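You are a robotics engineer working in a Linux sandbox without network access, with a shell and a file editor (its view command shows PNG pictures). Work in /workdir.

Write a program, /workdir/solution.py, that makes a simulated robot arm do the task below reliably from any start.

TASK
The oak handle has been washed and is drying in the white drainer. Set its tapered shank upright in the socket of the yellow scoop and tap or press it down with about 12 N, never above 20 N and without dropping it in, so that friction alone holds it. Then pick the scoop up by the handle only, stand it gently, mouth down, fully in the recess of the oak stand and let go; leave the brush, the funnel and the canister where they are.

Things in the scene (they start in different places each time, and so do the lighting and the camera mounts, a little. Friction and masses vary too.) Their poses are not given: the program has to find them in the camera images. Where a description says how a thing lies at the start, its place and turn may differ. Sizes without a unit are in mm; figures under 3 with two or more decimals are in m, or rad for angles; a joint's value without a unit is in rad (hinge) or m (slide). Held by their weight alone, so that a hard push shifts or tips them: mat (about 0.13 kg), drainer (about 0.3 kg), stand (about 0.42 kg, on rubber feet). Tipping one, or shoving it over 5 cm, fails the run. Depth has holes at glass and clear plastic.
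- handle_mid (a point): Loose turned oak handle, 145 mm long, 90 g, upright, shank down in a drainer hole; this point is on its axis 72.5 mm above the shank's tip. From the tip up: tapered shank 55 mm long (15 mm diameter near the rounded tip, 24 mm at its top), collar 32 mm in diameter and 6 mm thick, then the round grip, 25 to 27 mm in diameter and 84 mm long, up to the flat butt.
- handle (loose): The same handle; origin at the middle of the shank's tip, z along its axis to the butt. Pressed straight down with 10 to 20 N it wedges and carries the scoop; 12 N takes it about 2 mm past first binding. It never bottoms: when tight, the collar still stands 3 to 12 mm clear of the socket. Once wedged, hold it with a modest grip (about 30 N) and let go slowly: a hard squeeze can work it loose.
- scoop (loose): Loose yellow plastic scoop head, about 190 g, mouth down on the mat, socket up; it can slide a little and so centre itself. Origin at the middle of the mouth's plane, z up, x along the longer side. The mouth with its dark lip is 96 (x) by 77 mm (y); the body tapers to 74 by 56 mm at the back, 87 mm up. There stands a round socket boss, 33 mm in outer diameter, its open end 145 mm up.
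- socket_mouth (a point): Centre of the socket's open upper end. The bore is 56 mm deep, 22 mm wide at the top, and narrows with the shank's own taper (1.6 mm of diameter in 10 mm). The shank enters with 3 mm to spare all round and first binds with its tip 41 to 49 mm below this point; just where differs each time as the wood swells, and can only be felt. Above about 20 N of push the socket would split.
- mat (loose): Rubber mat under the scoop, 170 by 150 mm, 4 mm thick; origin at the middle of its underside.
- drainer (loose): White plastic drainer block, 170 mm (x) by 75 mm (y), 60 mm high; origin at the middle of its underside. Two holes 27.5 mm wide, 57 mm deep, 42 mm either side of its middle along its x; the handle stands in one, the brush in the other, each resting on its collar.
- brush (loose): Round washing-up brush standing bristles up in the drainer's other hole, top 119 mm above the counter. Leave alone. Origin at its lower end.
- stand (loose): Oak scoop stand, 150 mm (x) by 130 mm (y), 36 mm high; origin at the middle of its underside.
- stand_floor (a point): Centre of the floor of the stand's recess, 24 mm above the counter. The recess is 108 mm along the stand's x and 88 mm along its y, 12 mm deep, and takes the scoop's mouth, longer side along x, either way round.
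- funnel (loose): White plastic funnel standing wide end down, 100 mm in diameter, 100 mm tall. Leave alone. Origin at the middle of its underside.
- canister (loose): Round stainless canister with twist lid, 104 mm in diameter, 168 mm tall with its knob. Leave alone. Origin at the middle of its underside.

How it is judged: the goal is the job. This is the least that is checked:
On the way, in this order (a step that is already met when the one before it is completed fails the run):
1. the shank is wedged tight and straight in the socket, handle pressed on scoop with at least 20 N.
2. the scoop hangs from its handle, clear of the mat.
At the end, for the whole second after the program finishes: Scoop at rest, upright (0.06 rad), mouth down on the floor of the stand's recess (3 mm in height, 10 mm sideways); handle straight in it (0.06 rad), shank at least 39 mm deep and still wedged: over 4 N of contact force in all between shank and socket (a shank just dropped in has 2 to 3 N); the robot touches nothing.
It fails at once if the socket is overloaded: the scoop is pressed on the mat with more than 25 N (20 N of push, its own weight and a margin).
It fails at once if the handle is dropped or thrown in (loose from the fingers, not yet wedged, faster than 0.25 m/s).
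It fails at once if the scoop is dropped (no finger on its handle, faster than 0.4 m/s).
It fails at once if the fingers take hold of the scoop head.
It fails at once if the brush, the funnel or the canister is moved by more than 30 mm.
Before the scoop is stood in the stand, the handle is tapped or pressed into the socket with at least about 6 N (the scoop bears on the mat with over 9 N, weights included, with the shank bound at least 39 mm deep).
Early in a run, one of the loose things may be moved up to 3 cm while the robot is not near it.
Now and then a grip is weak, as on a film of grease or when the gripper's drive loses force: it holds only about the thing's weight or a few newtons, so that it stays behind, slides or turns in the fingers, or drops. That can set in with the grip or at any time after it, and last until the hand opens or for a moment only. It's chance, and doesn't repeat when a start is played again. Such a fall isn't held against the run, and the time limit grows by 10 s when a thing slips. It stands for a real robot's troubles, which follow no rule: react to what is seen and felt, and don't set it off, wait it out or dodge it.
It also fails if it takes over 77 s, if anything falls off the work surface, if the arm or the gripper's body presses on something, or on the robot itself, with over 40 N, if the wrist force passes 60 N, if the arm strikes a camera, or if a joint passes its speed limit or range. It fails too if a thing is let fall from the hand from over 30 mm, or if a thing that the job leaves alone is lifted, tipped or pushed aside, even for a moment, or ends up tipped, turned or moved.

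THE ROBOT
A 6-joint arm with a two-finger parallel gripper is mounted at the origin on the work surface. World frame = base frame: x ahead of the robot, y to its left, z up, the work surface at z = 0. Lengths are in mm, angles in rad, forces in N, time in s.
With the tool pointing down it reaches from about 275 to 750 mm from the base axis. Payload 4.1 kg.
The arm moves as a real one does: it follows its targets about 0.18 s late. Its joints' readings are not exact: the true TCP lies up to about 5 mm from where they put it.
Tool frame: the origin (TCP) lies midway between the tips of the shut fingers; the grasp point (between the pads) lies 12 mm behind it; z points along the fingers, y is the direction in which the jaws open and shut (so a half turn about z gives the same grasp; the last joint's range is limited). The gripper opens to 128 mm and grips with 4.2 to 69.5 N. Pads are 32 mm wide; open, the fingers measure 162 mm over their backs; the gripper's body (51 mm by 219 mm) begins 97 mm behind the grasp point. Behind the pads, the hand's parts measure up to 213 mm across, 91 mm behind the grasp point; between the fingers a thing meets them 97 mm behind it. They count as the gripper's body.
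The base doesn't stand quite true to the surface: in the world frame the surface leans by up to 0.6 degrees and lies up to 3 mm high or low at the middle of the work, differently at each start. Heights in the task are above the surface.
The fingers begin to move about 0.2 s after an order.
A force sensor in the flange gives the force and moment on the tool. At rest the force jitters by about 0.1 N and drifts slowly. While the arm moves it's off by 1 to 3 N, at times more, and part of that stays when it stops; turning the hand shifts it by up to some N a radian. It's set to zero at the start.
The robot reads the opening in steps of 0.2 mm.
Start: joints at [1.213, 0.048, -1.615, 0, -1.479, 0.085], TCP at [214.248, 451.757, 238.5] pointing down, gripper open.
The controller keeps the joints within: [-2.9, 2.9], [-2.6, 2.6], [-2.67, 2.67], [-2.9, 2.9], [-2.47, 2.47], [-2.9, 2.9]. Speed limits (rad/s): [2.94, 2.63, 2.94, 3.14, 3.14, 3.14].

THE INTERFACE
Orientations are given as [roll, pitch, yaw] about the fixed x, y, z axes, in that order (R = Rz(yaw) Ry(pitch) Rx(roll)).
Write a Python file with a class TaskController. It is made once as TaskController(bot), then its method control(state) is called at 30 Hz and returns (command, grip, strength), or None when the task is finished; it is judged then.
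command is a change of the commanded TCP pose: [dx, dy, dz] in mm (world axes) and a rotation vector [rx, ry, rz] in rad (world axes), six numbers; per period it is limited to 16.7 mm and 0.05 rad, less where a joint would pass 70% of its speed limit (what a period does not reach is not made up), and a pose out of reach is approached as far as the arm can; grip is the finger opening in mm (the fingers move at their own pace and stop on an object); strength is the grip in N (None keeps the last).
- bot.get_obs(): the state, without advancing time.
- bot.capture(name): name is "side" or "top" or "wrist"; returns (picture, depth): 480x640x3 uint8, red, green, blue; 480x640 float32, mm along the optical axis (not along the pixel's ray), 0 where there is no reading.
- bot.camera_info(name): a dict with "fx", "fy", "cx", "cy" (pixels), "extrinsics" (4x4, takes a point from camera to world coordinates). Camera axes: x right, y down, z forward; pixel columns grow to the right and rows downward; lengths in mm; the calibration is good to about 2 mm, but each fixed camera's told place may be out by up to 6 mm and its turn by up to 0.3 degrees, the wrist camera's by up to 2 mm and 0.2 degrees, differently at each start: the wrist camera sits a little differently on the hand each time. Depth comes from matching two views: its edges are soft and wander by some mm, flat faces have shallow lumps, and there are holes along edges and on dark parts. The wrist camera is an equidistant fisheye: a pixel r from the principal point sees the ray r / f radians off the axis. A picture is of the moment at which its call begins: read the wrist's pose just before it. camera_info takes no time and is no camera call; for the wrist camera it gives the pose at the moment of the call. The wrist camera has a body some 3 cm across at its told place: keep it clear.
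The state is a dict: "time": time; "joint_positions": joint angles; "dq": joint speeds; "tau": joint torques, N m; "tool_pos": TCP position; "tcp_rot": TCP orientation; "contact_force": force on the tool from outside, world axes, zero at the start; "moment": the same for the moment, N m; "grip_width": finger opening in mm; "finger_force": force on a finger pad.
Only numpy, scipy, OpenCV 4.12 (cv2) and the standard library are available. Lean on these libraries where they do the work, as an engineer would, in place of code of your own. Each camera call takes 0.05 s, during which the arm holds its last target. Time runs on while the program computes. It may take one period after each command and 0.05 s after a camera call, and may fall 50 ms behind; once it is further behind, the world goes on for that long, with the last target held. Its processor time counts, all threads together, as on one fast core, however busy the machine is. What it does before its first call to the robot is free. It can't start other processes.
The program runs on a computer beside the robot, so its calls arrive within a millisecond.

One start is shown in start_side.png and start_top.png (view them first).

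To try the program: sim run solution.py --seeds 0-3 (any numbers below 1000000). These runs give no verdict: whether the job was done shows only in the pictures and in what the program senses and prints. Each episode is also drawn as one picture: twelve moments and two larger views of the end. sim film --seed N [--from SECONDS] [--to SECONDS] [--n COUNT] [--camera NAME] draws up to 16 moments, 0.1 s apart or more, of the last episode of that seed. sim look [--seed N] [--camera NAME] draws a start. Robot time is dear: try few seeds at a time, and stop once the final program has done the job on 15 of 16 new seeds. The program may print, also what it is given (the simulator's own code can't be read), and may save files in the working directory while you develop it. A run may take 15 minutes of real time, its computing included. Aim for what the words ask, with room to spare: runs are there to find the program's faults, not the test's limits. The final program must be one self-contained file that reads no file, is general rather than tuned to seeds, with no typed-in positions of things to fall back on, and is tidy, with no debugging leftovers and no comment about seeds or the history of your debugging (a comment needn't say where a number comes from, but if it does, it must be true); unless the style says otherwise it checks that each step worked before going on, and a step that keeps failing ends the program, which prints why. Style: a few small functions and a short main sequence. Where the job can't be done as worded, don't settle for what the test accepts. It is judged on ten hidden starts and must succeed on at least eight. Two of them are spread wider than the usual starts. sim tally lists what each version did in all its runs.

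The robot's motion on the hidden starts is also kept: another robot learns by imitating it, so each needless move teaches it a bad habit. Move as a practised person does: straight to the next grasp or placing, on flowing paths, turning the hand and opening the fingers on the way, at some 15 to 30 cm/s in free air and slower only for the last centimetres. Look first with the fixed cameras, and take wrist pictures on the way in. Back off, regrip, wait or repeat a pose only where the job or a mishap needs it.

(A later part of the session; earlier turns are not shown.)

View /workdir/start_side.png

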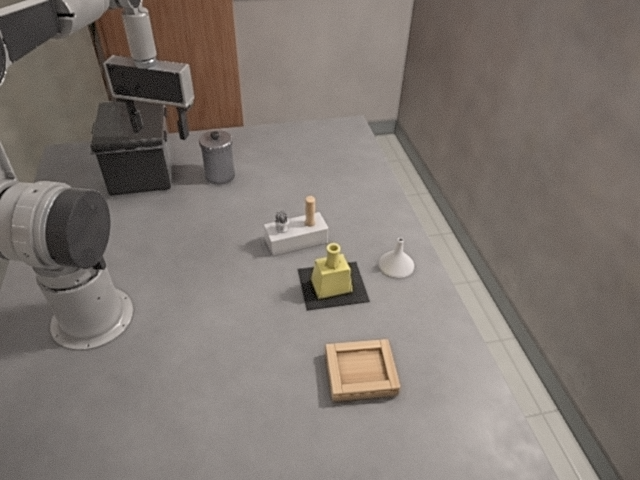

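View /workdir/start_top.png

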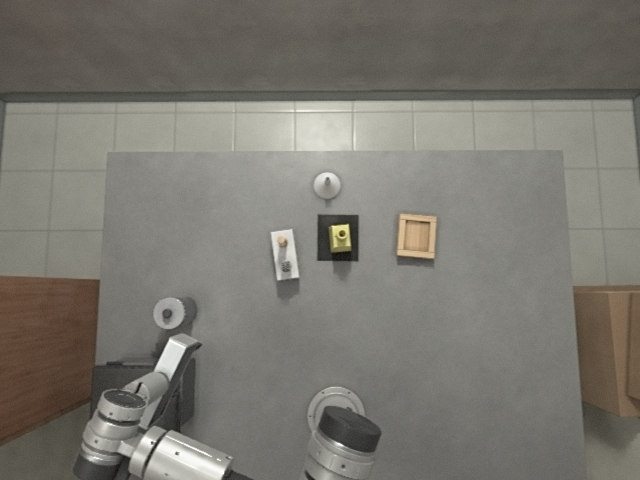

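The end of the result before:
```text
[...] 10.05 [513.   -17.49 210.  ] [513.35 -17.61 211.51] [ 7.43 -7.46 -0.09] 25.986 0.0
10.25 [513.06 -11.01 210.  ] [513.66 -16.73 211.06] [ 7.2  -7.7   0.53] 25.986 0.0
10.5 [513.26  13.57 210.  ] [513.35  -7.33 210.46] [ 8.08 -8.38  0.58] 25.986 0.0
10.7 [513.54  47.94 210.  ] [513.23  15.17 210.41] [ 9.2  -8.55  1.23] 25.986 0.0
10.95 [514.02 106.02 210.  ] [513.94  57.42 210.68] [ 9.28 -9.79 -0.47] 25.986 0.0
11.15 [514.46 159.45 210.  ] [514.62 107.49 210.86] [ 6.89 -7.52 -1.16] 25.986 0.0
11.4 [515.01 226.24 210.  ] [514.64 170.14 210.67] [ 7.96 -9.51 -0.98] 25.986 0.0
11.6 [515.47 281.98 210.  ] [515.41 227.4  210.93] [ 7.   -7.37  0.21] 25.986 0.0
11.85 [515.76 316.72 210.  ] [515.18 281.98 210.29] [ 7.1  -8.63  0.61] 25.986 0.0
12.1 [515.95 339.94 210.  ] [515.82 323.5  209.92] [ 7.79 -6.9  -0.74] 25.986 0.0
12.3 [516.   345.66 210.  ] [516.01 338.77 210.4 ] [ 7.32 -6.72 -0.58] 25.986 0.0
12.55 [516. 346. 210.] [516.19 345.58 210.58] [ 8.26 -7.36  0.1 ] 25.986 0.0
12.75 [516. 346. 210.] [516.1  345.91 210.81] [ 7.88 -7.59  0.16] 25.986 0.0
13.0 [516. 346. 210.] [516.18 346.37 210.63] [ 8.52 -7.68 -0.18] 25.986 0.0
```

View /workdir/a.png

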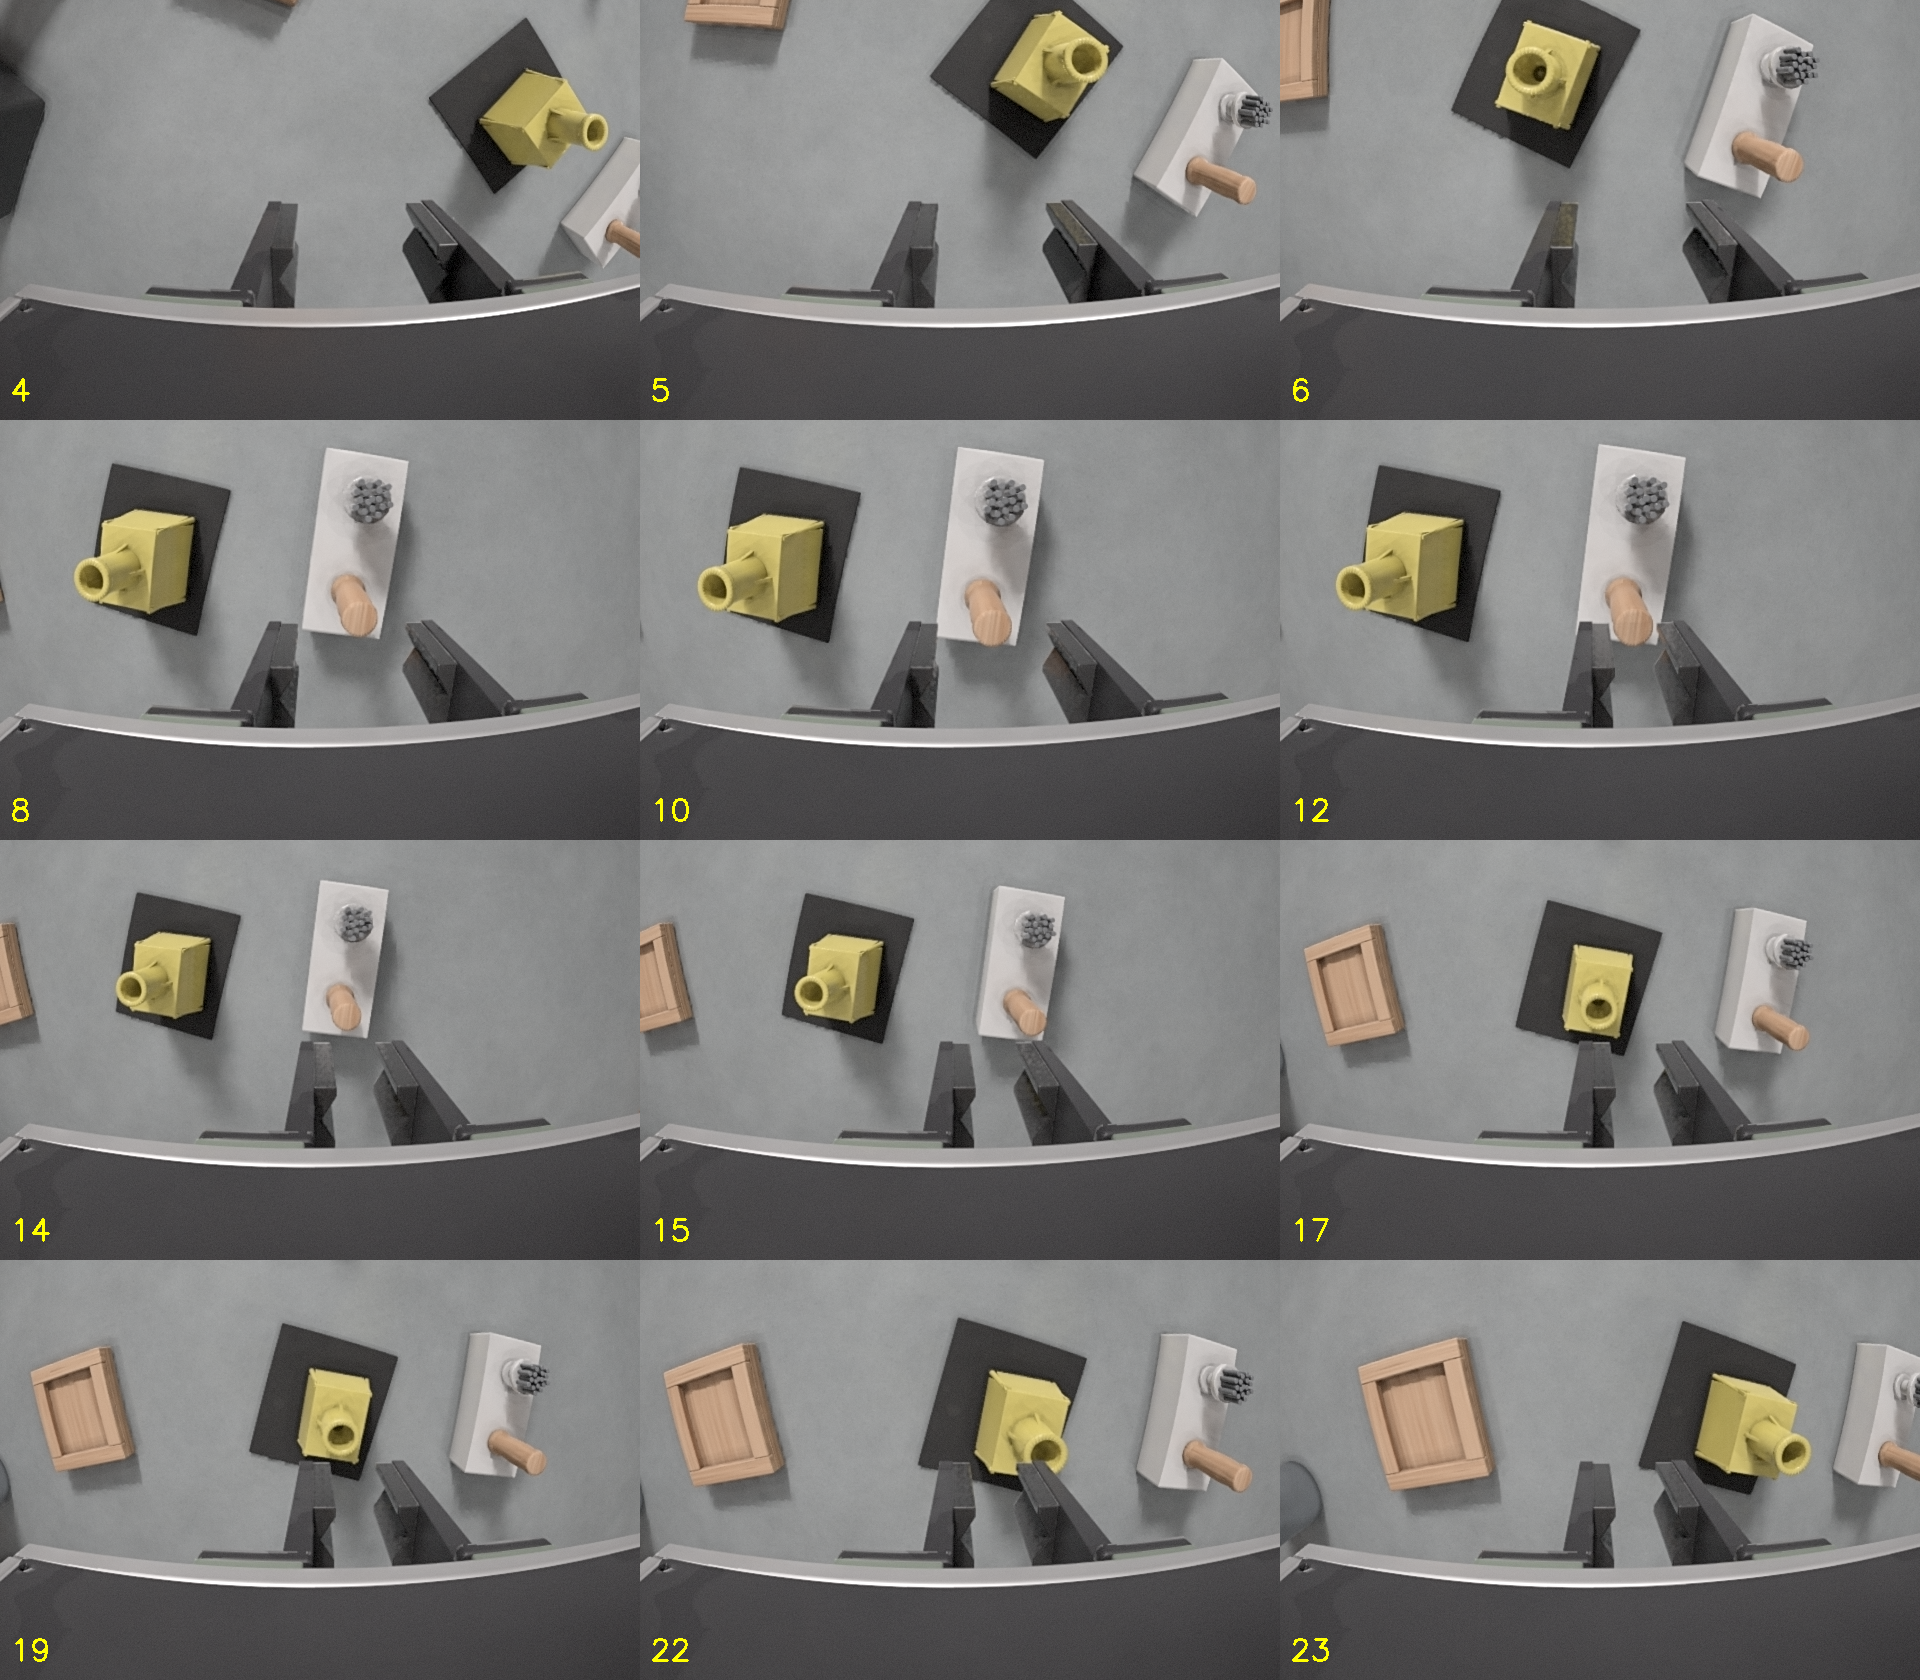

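```bash
cd /workdir; cat > v4.py <<'E'
import pickle,numpy as np,cv2
np.set_printoptions(precision=2,suppress=True,linewidth=200)
p,l=pickle.load(open('d/fly.pkl','rb'))
def cloud(c,d):
    v,u=np.mgrid[:480,:640];x=(u-c['cx'])/c['fx'];y=(v-c['cy'])/c['fy'];r=np.hypot(x,y);k=np.tan(r)/r
    E=c['extrinsics'];return np.stack([x*k*d,y*k*d,d],-1)@E[:3,:3].T+E[:3,3]
def proj(c,P):
    E=c['extrinsics'];q=(P-E[:3,3])@E[:3,:3];r=np.hypot(q[...,0],q[...,1]);k=np.arctan2(r,q[...,2])/r
    return (q[...,0]*k*c['fx']+c['cx']).astype('f4'),(q[...,1]*k*c['fy']+c['cy']).astype('f4')
for i,(s,c,im,d) in enumerate(p):
    P=cloud(c,d);Q=P[(d>0)&(abs(P[...,2])<15)][::20]
    for t in (6,3,2):
        A=np.c_[Q[:,0]-500,Q[:,1],np.ones(len(Q))];w=np.linalg.lstsq(A,Q[:,2])[0];e=A@w-Q[:,2];Q=Q[abs(e)<t]
    H=P[...,2]-(w[0]*(P[...,0]-500)+w[1]*P[...,1]+w[2])
    def med(x,y,r,a,b):
        m=(np.hypot(P[...,0]-x,P[...,1]-y)<r)&(H>a)&(H<b)&(d>0); return np.percentile(H[m],[50,90]) if m.sum()>10 else None
    print(i,w*[1000,1000,1],e.std().round(2),med(487,-217,12,140,160),med(513,-18,50,84,98),med(513,-18,30,140,160),med(530,-217,80,55,65))
rows=[]
for ids,cen,R in(((6,7,8,10,14),(487,-217,150),40),((6,8,15,17,19),(513,-18,149),40),((6,8,15,17,19),(513,-18,91),70),((19,22,23,24,25),(516,346,36),110)):
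    a=[];b=[]
    for i in ids:
        s,c,im,d=p[i];g=np.linspace(R,-R,240);X,Y=np.meshgrid(g,g,indexing='ij');u,v=proj(c,np.stack([X,Y,0*X],-1)+cen)
        z=cv2.applyColorMap(np.clip((cloud(c,d)[...,2]-cen[2])*5+190,0,255).astype('u1'),cv2.COLORMAP_TURBO);z[d==0]=0
        a+=[cv2.remap(im[...,::-1],u,v,1)];b+=[cv2.remap(z,u,v,0)]
    rows+=[np.hstack(a),np.hstack(b)]
cv2.imwrite('a.png',np.vstack(rows))
E
python3 v4.py
```

View /workdir/a.png

```text
0 [0.12 2.37 8.78] 0.91 None None None None
1 [-0.15  2.14  8.7 ] 0.92 None None None None
2 [-0.37  2.25  8.29] 0.92 None [87.69 91.7 ] None None
3 [-1.5   1.81  7.74] 0.93 None [89.91 92.76] None None
4 [-2.66  2.36  6.95] 0.94 None [89.94 92.13] [144.72 146.84] [59.13 60.58]
5 [-4.11  3.26  6.51] 0.96 [147.   148.69] [90.1  91.77] [145.73 147.56] [59.27 60.66]
6 [-4.53  4.68  6.58] 0.97 [148.01 149.08] [90.1  91.83] [145.96 147.68] [59.27 60.59]
7 [-4.93  5.29  6.74] 0.92 [148.26 149.27] [90.07 91.95] [145.75 147.54] [59.36 60.55]
8 [-4.95  5.54  6.9 ] 0.91 [148.28 149.31] [90.12 91.93] [145.36 147.41] [59.4  60.61]
9 [-5.03  5.52  6.91] 0.91 [148.18 149.16] [89.97 91.98] [145.25 147.22] [59.42 60.59]
10 [-5.05  5.57  6.78] 0.89 [148.16 149.12] [90.13 91.75] [145.19 147.18] [59.39 60.56]
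11 [-5.18  5.7   6.73] 0.88 [148.22 149.15] [90.03 91.87] [145.44 147.4 ] [59.34 60.48]
12 [-4.96  5.59  6.75] 0.89 [148.24 149.19] [90.09 91.96] [145.23 147.33] [59.37 60.58]
13 [-4.98  5.47  7.41] 0.96 [148.34 149.41] [90.04 92.28] [145.12 147.15] [59.44 60.73]
14 [-5.08  5.48  7.6 ] 0.99 [148.45 149.55] [90.04 92.34] [144.71 146.82] [59.43 60.77]
15 [-4.92  5.09  7.59] 1.0 [148.25 149.47] [89.97 91.93] [144.84 147.04] [59.39 60.69]
16 [-4.21  4.45  7.56] 1.0 [147.95 149.2 ] [89.99 92.21] [145.36 147.33] [59.45 60.85]
17 [-3.55  4.04  7.63] 1.01 [147.82 149.03] [90.21 92.64] [145.13 146.97] [59.36 60.85]
18 [-3.48  3.94  7.68] 1.02 [147.51 149.07] [90.18 92.31] [145.07 147.1 ] [59.31 60.74]
19 [-3.41  3.89  7.64] 1.0 [147.49 148.8 ] [90.19 92.36] [145.19 147.07] [59.31 60.77]
20 [-3.65  3.95  7.23] 0.96 [147.49 148.78] [90.11 92.69] [145.86 147.56] [59.31 60.66]
21 [-3.52  3.99  7.1 ] 0.95 [147.78 149.04] [90.09 91.78] [146.12 147.79] [59.3  60.61]
22 [-3.01  3.57  7.13] 0.94 [147.15 148.67] [90.13 91.56] [146.14 148.04] [59.36 60.74]
23 [-2.34  3.21  7.37] 0.94 None [90.07 92.17] [145.26 147.2 ] [59.29 60.82]
24 [-1.17  2.82  7.78] 0.96 None [89.97 93.06] [144.64 146.52] [57.87 59.55]
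25 [-0.19  2.82  8.04] 0.93 None [89.95 93.43] None None
26 [-0.06  2.84  8.15] 0.93 None [89.88 92.88] None None
27 [-0.14  2.76  8.21] 0.94 None [89.59 92.59] None None
```

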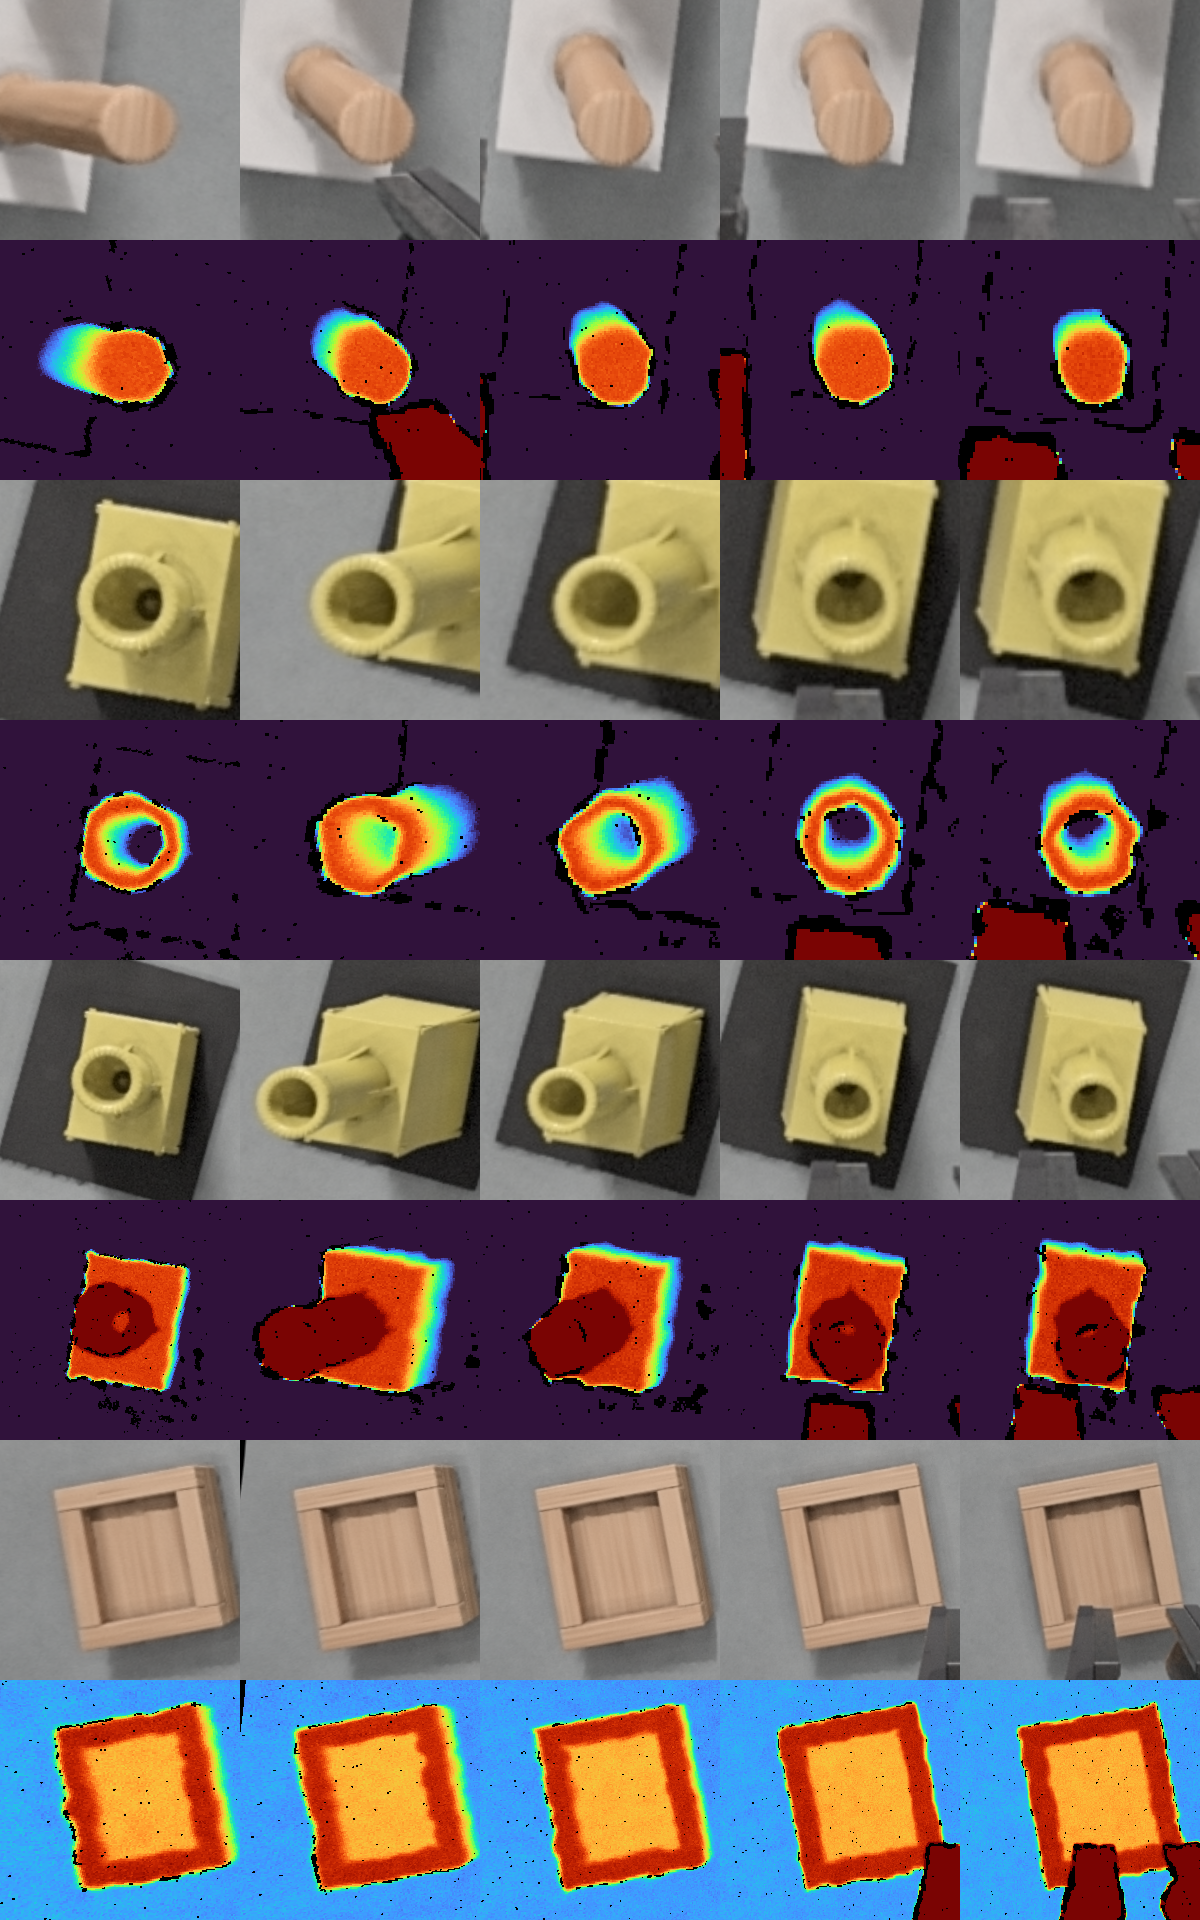

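```bash
cd /workdir; cat > solution.py <<'E'
"""Wedge the oak handle into the scoop, then stand the scoop in its stand. Units: mm, rad, N, s."""
from collections import deque, namedtuple

import cv2
import numpy as np
from scipy.optimize import minimize
from scipy.spatial.transform import Rotation

cv2.setNumThreads(1)

HANDLE_LENGTH, BUTT_IN_DRAINER = 145, 150
SCOOP_BACK, SCOOP_HEIGHT, MAT = 87, 145, 4
STAND_HEIGHT, RECESS_DEPTH = 36, 12
GRASP_DEPTH = 45        # fingertips below the butt
OPENING, GRIP_FORCE, PRESS_FORCE = 60, 30, 12
PERIOD, SPEED, TURN_SPEED, RAMP = 1 / 30, 270, 0.9, 0.45
UP = np.array([0.0, 0.0, 1.0])

Place = namedtuple("Place", "pos yaw")      # middle of a thing's top, and its turn


class Mishap(Exception):
    """A step did not work."""


def turn(yaw):
    return Rotation.from_rotvec(yaw * UP)


def half_turn(angle):
    return (angle + np.pi / 2) % np.pi - np.pi / 2


def apart(a, b):
    """Horizontal distance."""
    return np.hypot(a[..., 0] - b[0], a[..., 1] - b[1])


# ---------------------------------------------------------------- seeing

def circle(diameter, z=0):
    """An outline: pairs of points just inside and just outside an edge."""
    a = np.linspace(0, 2 * np.pi, 48, endpoint=False)
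    return np.array([np.c_[r * np.cos(a), r * np.sin(a), z + 0 * a] for r in diameter / 2 + np.array([-0.8, 0.8])])


def rectangle(length, width, z=0):
    t = np.linspace(-0.9, 0.9, 20)
    unit = np.vstack([side for e in (0 * t - 1, 0 * t + 1) for side in (np.c_[t, e, abs(e)], np.c_[e, t, abs(e)])])
    return np.array([unit * [length / 2 + d, width / 2 + d, z] for d in (-1, 1)])


BUTT_OUTLINE = circle(25)
SCOOP_OUTLINE = np.hstack([circle(22), circle(33), rectangle(74, 56, SCOOP_BACK - SCOOP_HEIGHT)])
STAND_OUTLINE = np.hstack([rectangle(150, 130), rectangle(108, 88)])


class View:
    """One picture, with each pixel's world point, height above the counter and colour."""

    def __init__(self, bot, name):
        self.cam = cam = bot.camera_info(name)
        picture, depth = bot.capture(name)
        self.axes, self.eye = np.float32(cam["extrinsics"][:3, :3]), np.float32(cam["extrinsics"][:3, 3])
        v, u = np.indices(depth.shape, np.float32)
        x, y = (u - float(cam["cx"])) / float(cam["fx"]), (v - float(cam["cy"])) / float(cam["fy"])
        r = cv2.magnitude(x, y) + 1e-6
        spread = depth * np.tan(r) / r if name == "wrist" else depth
        self.points = cv2.transform(cv2.merge([x * spread, y * spread, depth]), np.c_[self.axes, self.eye])
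        self.valid = (depth > 0) & (self.points[..., 0] > 150) & (apart(self.points, (0, 0)) < 860)
        counter = (self.valid & (abs(self.points[..., 2]) < 18))[::6, ::6]
        self.height = self.points @ self.level(self.points[::6, ::6][counter])
        self.height -= np.median(self.height[::6, ::6][counter])
        grey = np.median(picture[::6, ::6][counter], axis=0)
        self.picture = cv2.GaussianBlur(cv2.transform(picture, np.diag(grey.mean() / grey)), (0, 0), 0.8)
        self.hue, saturation, value = cv2.split(cv2.cvtColor(self.picture, cv2.COLOR_RGB2HSV))
        self.coloured = self.valid & (saturation > 36) & (value > 50) & (self.hue > 5) & (self.hue < 40)

    @staticmethod
    def level(points):
        """Upward normal of the plane in which most of the points lie."""
        for _ in range(3):
            centred = points - points.mean(0)
            normal = np.linalg.eigh(centred.T @ centred)[1][:, 0]
            off = abs(centred @ normal)
            points = points[off < 2.5 * np.median(off)]
        return normal * np.sign(normal[2])

    def blobs(self, mask):
        """World points of each connected patch of oak or yellow in the mask, largest first."""
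        _, labels, stats, _ = cv2.connectedComponentsWithStats(np.uint8(mask & self.coloured))
        order = 1 + np.argsort(-stats[1:, cv2.CC_STAT_AREA])[:4]
        return [self.points[labels == i] for i in order if stats[i, cv2.CC_STAT_AREA] >= 12]

    def between(self, low, high):
        return (self.height > low) & (self.height < high)

    def fit(self, outline, guess):
        """Shift and turn an outline onto the strongest colour edges in a wrist picture."""
        def weakness(shift):
            world = outline @ turn(guess.yaw + shift[2] / 50).as_matrix().T + guess.pos + [*shift[:2], 0]
            x, y, z = np.moveaxis((world - self.eye) @ self.axes, -1, 0)
            scale = np.arctan2(np.hypot(x, y), z) / np.hypot(x, y)
            u, v = x * scale * self.cam["fx"] + self.cam["cx"], y * scale * self.cam["fy"] + self.cam["cy"]
            inner, outer = cv2.remap(picture, np.float32(u), np.float32(v), cv2.INTER_LINEAR)
            return -np.sqrt(np.linalg.norm(inner - outer, axis=1) + 3).mean()

        picture = np.float32(self.picture)
        start = min(([x, y, 0] for x in range(-4, 5, 2) for y in range(-4, 5, 2)), key=weakness)
        options = dict(initial_simplex=start + 1.5 * np.eye(4, 3), xatol=0.1, fatol=0.01, maxfev=100)
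        shift = minimize(weakness, start, method="Nelder-Mead", options=options).x
        return Place(guess.pos + [*shift[:2], 0], guess.yaw + shift[2] / 50)


def box(points, z):
    """Place of the smallest rectangle round the points, its longer side along x."""
    (x, y), (a, b), degrees = cv2.minAreaRect(np.float32(points[:, :2]))
    return Place(np.array([x, y, z]), np.radians(degrees + 90 * (a < b)))


def face(view, near, radius, height, what):
    """Points of a coloured level face of known height near an expected place."""
    points = view.points[view.coloured & view.between(height - 6, height + 6)]
    points = points[apart(points, near) < radius]
    if len(points) < 60:
        raise Mishap(f"the wrist camera does not see the {what}")
    return points


def survey(bot):
    """Rough places of the handle's butt, the socket and the stand, from a fixed camera."""
    for name in ("top", "side"):
        view = View(bot, name)
        tall, low = view.blobs(view.between(70, 170)), view.blobs(view.between(14, 50))
        drainer = view.points[view.valid & ~view.coloured & view.between(52, 68)]
        handles = [b for b in tall[1:] if np.sum(apart(drainer, b.mean(0)) < 45) > 100]
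        if handles and low:
            return [np.r_[np.median(b[:, :2], axis=0), z] for b, z in
                    ((handles[0], BUTT_IN_DRAINER), (tall[0], MAT + SCOOP_HEIGHT), (low[0], STAND_HEIGHT))]
    raise Mishap("the fixed cameras do not show the handle, the scoop and the stand")


def find(view, near, radius, height, outline, what, above=0):
    blobs = view.blobs(view.between(height - 6, height + 6) & (apart(view.points, near) < radius))
    if not blobs:
        raise Mishap(f"the wrist camera does not see the {what}")
    return view.fit(outline, box(blobs[0], np.median(blobs[0][:, 2]) + above))


# ---------------------------------------------------------------- moving

def progress(t, duration):
    """Share of a stroke done at time t: smooth start, steady speed, smooth stop."""
    ramp = min(RAMP, duration / 2)

    def run_up(t):
        u = min(max(t / ramp, 0), 1)
        return ramp * (u ** 3 - u ** 4 / 2) + max(t - ramp, 0)
    return (run_up(t) - run_up(t - duration + ramp)) / (duration - ramp)


class Arm:
    """Moves the hand by smooth strokes, which add up to one flowing path where they overlap."""

    def __init__(self, bot):
        self.bot, self.strokes, self.forces = bot, [], deque(maxlen=12)
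        self.sense(bot.get_obs())
        self.goal, self.goal_rot = self.sent, self.sent_rot = self.pos, self.rot
        self.opening, self.strength = OPENING, GRIP_FORCE

    def sense(self, state):
        self.state, self.time = state, state["time"]
        self.pos, self.rot = np.array(state["tool_pos"]), Rotation.from_euler("xyz", state["tcp_rot"])
        self.forces.append(np.array(state["contact_force"]))

    def force(self, periods=3):
        return np.mean(list(self.forces)[-periods:], axis=0)

    def move(self, goal, rot=None, speed=SPEED, delay=0, least=0.4):
        """Add a stroke from the last goal to a new one; returns the time until it ends."""
        rot = self.goal_rot if rot is None else rot
        shift, spin = goal - self.goal, (rot * self.goal_rot.inv()).as_rotvec()
        steady = max(np.linalg.norm(shift) / speed, np.linalg.norm(spin) / TURN_SPEED)
        duration = max(steady + min(RAMP, steady + 0.15), least)
        self.strokes.append((self.time + delay, duration, shift, spin))
        self.goal, self.goal_rot = np.array(goal, float), rot
        return delay + duration

    def command(self):
        now = self.bot.get_obs()["time"] + PERIOD
        self.strokes = [s for s in self.strokes if now < s[0] + s[1]]
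        pos, rot = self.goal, self.goal_rot
        for start, duration, shift, spin in reversed(self.strokes):
            left = 1 - progress(now - start, duration)
            pos, rot = pos - left * shift, Rotation.from_rotvec(-left * spin) * rot
        step = np.r_[pos - self.sent, (rot * self.sent_rot.inv()).as_rotvec()]
        step /= max(1, np.linalg.norm(step[:3]) / 14, np.linalg.norm(step[3:]) / 0.04)
        self.sent, self.sent_rot = self.sent + step[:3], Rotation.from_rotvec(step[3:]) * self.sent_rot
        return step, self.opening, self.strength

    def finish(self, early=0):
        end = max([s[0] + s[1] for s in self.strokes], default=self.time)
        yield from self.wait(end - early - self.time)

    def wait(self, seconds):
        end = self.time + seconds
        while self.time < end:
            yield


# ---------------------------------------------------------------- the job

def take_handle(arm, butt, yaw):
    hover = butt + 35 * UP
    time = arm.move(np.r_[hover[:2], arm.goal[2]], Rotation.from_euler("xyz", [np.pi, 0, yaw]))
    arm.move(hover, delay=max(time - 0.9, 0), least=1.0)
    for early in (0.8, 0.3):
        yield from arm.finish(early)
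        butt = find(View(arm.bot, "wrist"), butt, 60, BUTT_IN_DRAINER, BUTT_OUTLINE, "handle").pos
        arm.move(butt + 35 * UP)
    arm.move(butt - GRASP_DEPTH * UP, speed=160)
    yield from arm.finish(0.1)
    arm.opening = 0
    yield from arm.wait(0.6)
    View(arm.bot, "wrist")


def bring_to_socket(arm, socket):
    hover = (HANDLE_LENGTH - GRASP_DEPTH + 18) * UP
    time = arm.move(np.r_[arm.goal[:2], arm.goal[2] + 162])
    arm.move(np.r_[socket[:2], arm.goal[2]], delay=time - 0.4)
    for distance in (130, 45):
        while apart(arm.pos, socket) > distance:
            yield
        scoop = find(View(arm.bot, "wrist"), socket, 95, MAT + SCOOP_BACK, SCOOP_OUTLINE, "scoop", SCOOP_HEIGHT - SCOOP_BACK)
        socket = scoop.pos
        arm.move(socket + hover)
    yield from arm.finish(0.1)
    View(arm.bot, "wrist")
    return scoop


def press(arm, socket):
    level = socket + (HANDLE_LENGTH - GRASP_DEPTH) * UP
    arm.move(level - 35 * UP, speed=45)
    yield from arm.finish()
    rest = arm.force(12)[2]
    while (push := arm.force()[2] - rest) < PRESS_FORCE - 0.5:
        if level[2] - arm.pos[2] > 58:
            raise Mishap("no bind")
        arm.goal = arm.goal - PERIOD * (6 if push < 2.5 else 0.25 * (PRESS_FORCE + 2 - push)) * UP
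        yield
    yield from arm.wait(0.2)
    print("depth", level[2] - arm.pos[2], arm.force()[2] - rest)
    View(arm.bot, "wrist")


def stand_scoop(arm, scoop, stand):
    drop = (arm.pos[2] - scoop.pos[2] + SCOOP_HEIGHT) * UP
    rot = arm.goal_rot
    time = arm.move(arm.goal + 50 * UP, speed=120)
    for distance in (1000, 170):
        while apart(arm.pos, stand) > distance:
            yield
        stand, yaw = find(View(arm.bot, "wrist"), stand, 145, STAND_HEIGHT, STAND_OUTLINE, "stand")
        arm.move(stand + drop + 18 * UP, turn(half_turn(yaw - scoop.yaw)) * rot, delay=max(time - 0.35, 0))
        time = 0
    yield from arm.finish(0.1)
    View(arm.bot, "wrist")
    arm.move(stand + drop - 5 * UP, speed=45)
    yield from arm.finish()
    rest = arm.force(12)[2]
    while arm.force()[2] - rest < 2.5:
        arm.goal = arm.goal - PERIOD * 7 * UP
        yield
    print("sunk", stand[2] + drop[2] - arm.pos[2])
    View(arm.bot, "wrist")


def let_go(arm):
    for arm.opening in arm.state["grip_width"] + np.linspace(-1, 5, 15):
        yield
    arm.opening = OPENING
    yield from arm.wait(0.2)
    arm.move(arm.goal + 80 * UP)
    yield from arm.finish(-0.2)
    View(arm.bot, "wrist")


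def job(arm):
    butt, socket, stand = survey(arm.bot)
    yield from take_handle(arm, butt, np.arctan2(socket[1], socket[0]))
    scoop = yield from bring_to_socket(arm, socket)
    yield from press(arm, scoop.pos)
    yield from stand_scoop(arm, scoop, stand)
    yield from let_go(arm)


class TaskController:
    def __init__(self, bot):
        self.arm = Arm(bot)
        self.steps = job(self.arm)

    def control(self, state):
        self.arm.sense(state)
        try:
            next(self.steps)
        except StopIteration:
            return None
        except Mishap as mishap:
            print("Giving up:", mishap)
            return None
        return self.arm.command()
E
cat > harness.py <<'E'

# ---- development harness
import pickle as _pk, time as _tm, os as _os
np.set_printoptions(precision=2,suppress=True,linewidth=200)
class _Bot:
    def __init__(s,b): s.b=b; s.f=None
    def get_obs(s): return s.b.get_obs()
    def camera_info(s,n): return s.b.camera_info(n)
    def capture(s,n):
        st,c=s.b.get_obs(),s.b.camera_info(n); r=s.b.capture(n)
        _pk.dump(('pic',n,st,c)+tuple(r),s.f); return r
_TC=TaskController
_fit=View.fit
def _f(s,o,g):
    r=_fit(s,o,g); print('  fit t=%.2f'%_B.get_obs()['time'],o.shape[1],r.pos,'%.3f'%half_turn(r.yaw),'d',r.pos[:2]-g.pos[:2],'%.3f'%(r.yaw-g.yaw)); return r
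View.fit=_f
def _hook(s,st,r): return r
class TaskController(_TC):
    def __init__(s,bot):
        global _B
        _B=s.b=_Bot(bot); n='d/run_%d.pkl'%(abs(bot.camera_info('top')['extrinsics'][1,3])*1000); print(n)
        s.b.f=open(n,'wb'); super().__init__(s.b)
    def control(s,st):
        r=_hook(s,st,super().control(st))
        g=s.steps; names=[]
        while g is not None and hasattr(g,'gi_code'): names.append(g.gi_code.co_name); g=g.gi_yieldfrom
        _pk.dump(('st',st,s.arm.sent,r,'/'.join(names[1:])),s.b.f); s.b.f.flush(); return r
E
cat > L.py <<'E'
import pickle,numpy as np,cv2,sys
np.set_printoptions(precision=2,suppress=True,linewidth=200)
def load(n):
    f=open('d/run_%s.pkl'%n,'rb');R=[]
    try:
        while 1:R.append(pickle.load(f))
    except Exception:pass
    return [r[1:] for r in R if r[0]=='pic'],[r[1:] for r in R if r[0]=='st']
class Fake:
    def __init__(s,p):s.p=p
    def camera_info(s,n):return s.p[2]
    def capture(s,n):return s.p[3],s.p[4]
    def get_obs(s):return s.p[1]
if __name__=='__main__':
    P,S=load(sys.argv[1])
    if sys.argv[2]=='pics':
        a,b=map(float,sys.argv[3:5]) if len(sys.argv)>3 else (0,99)
        ims=[cv2.putText(p[3][...,::-1].copy(),'%d t=%.2f'%(i,p[1]['time']),(10,410),0,.8,(0,255,255),2)[:420] for i,p in enumerate(P) if a<=p[1]['time']<=b][:12]
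        while len(ims)%3: ims.append(ims[0]*0)
        cv2.imwrite('a.png',np.vstack([np.hstack(ims[i:i+3]) for i in range(0,len(ims),3)]))
    else:
        a,b,k=map(float,sys.argv[2:5])
        for s,c,r,n in [x for x in S if a<=x[0]['time']<=b][::int(k)]: print('%.2f'%s['time'],c,s['tool_pos'],s['contact_force'],'%.1f %.1f'%(s['grip_width'],s['finger_force']),n)
E
cat > r.sh <<'E'
cat solution.py harness.py $2 > dev.py; sim run dev.py --seeds $1
E
time sh r.sh 0
```

```text
seed 0: stopped at 2.47 s: the program stopped with an error, or used up its computing time (2.47 s)
  peaks (forces smoothed over 0.04 s; joint_speed as a share of its limit): {'wrist_N': 1.22, 'joint_speed': 0.25}
  printed:
    Traceback (most recent call last):
      File "/workdir/dev.py", line 337, in control
        r=_hook(s,st,super().control(st))
                     ~~~~~~~~~~~~~~~^^^^
      File "/workdir/dev.py", line 307, in control
        next(self.steps)
        ~~~~^^^^^^^^^^^^
      File "/workdir/dev.py", line 292, in job
        yield from take_handle(arm, butt, np.arctan2(socket[1], socket[0]))
      File "/workdir/dev.py", line 219, in take_handle
        butt = find(View(arm.bot, "wrist"), butt, 60, BUTT_IN_DRAINER, BUTT_OUTLINE, "handle").pos
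               ~~~~^^^^^^^^^^^^^^^^^^^^^^^^^^^^^^^^^^^^^^^^^^^^^^^^^^^^^^^^^^^^^^^^^^^^^^^^^^^
      File "/workdir/dev.py", line 147, in find
        return view.fit(outline, box(blobs[0], np.median(blobs[0][:, 2]) + above))
                                 ~~~^^^^^^^^^^^^^^^^^^^^^^^^^^^^^^^^^^^^^^^^^^^^^
      File "/workdir/dev.py", line 117, in box
        (x, y), (a, b), degrees = cv2.minAreaRect(np.float32(points[:, :2]))
                                  ~~~~~~~~~~~~~~~^^^^^^^^^^^^^^^^^^^^^^^^^^^
    cv2.error: OpenCV(4.12.0) /io/opencv/modules/imgproc/src/convhull.cpp:143: error: (-215:Assertion failed) total >= 0 && (depth == CV_32F || depth == CV_32S) in function 'convexHull'
    
    d/run_49025.pkl
seed 0 drawn, picture: /workdir/pics/film_8_0.png
1 run

real	0m3.801s
user	0m0.023s
sys	0m0.011s
```

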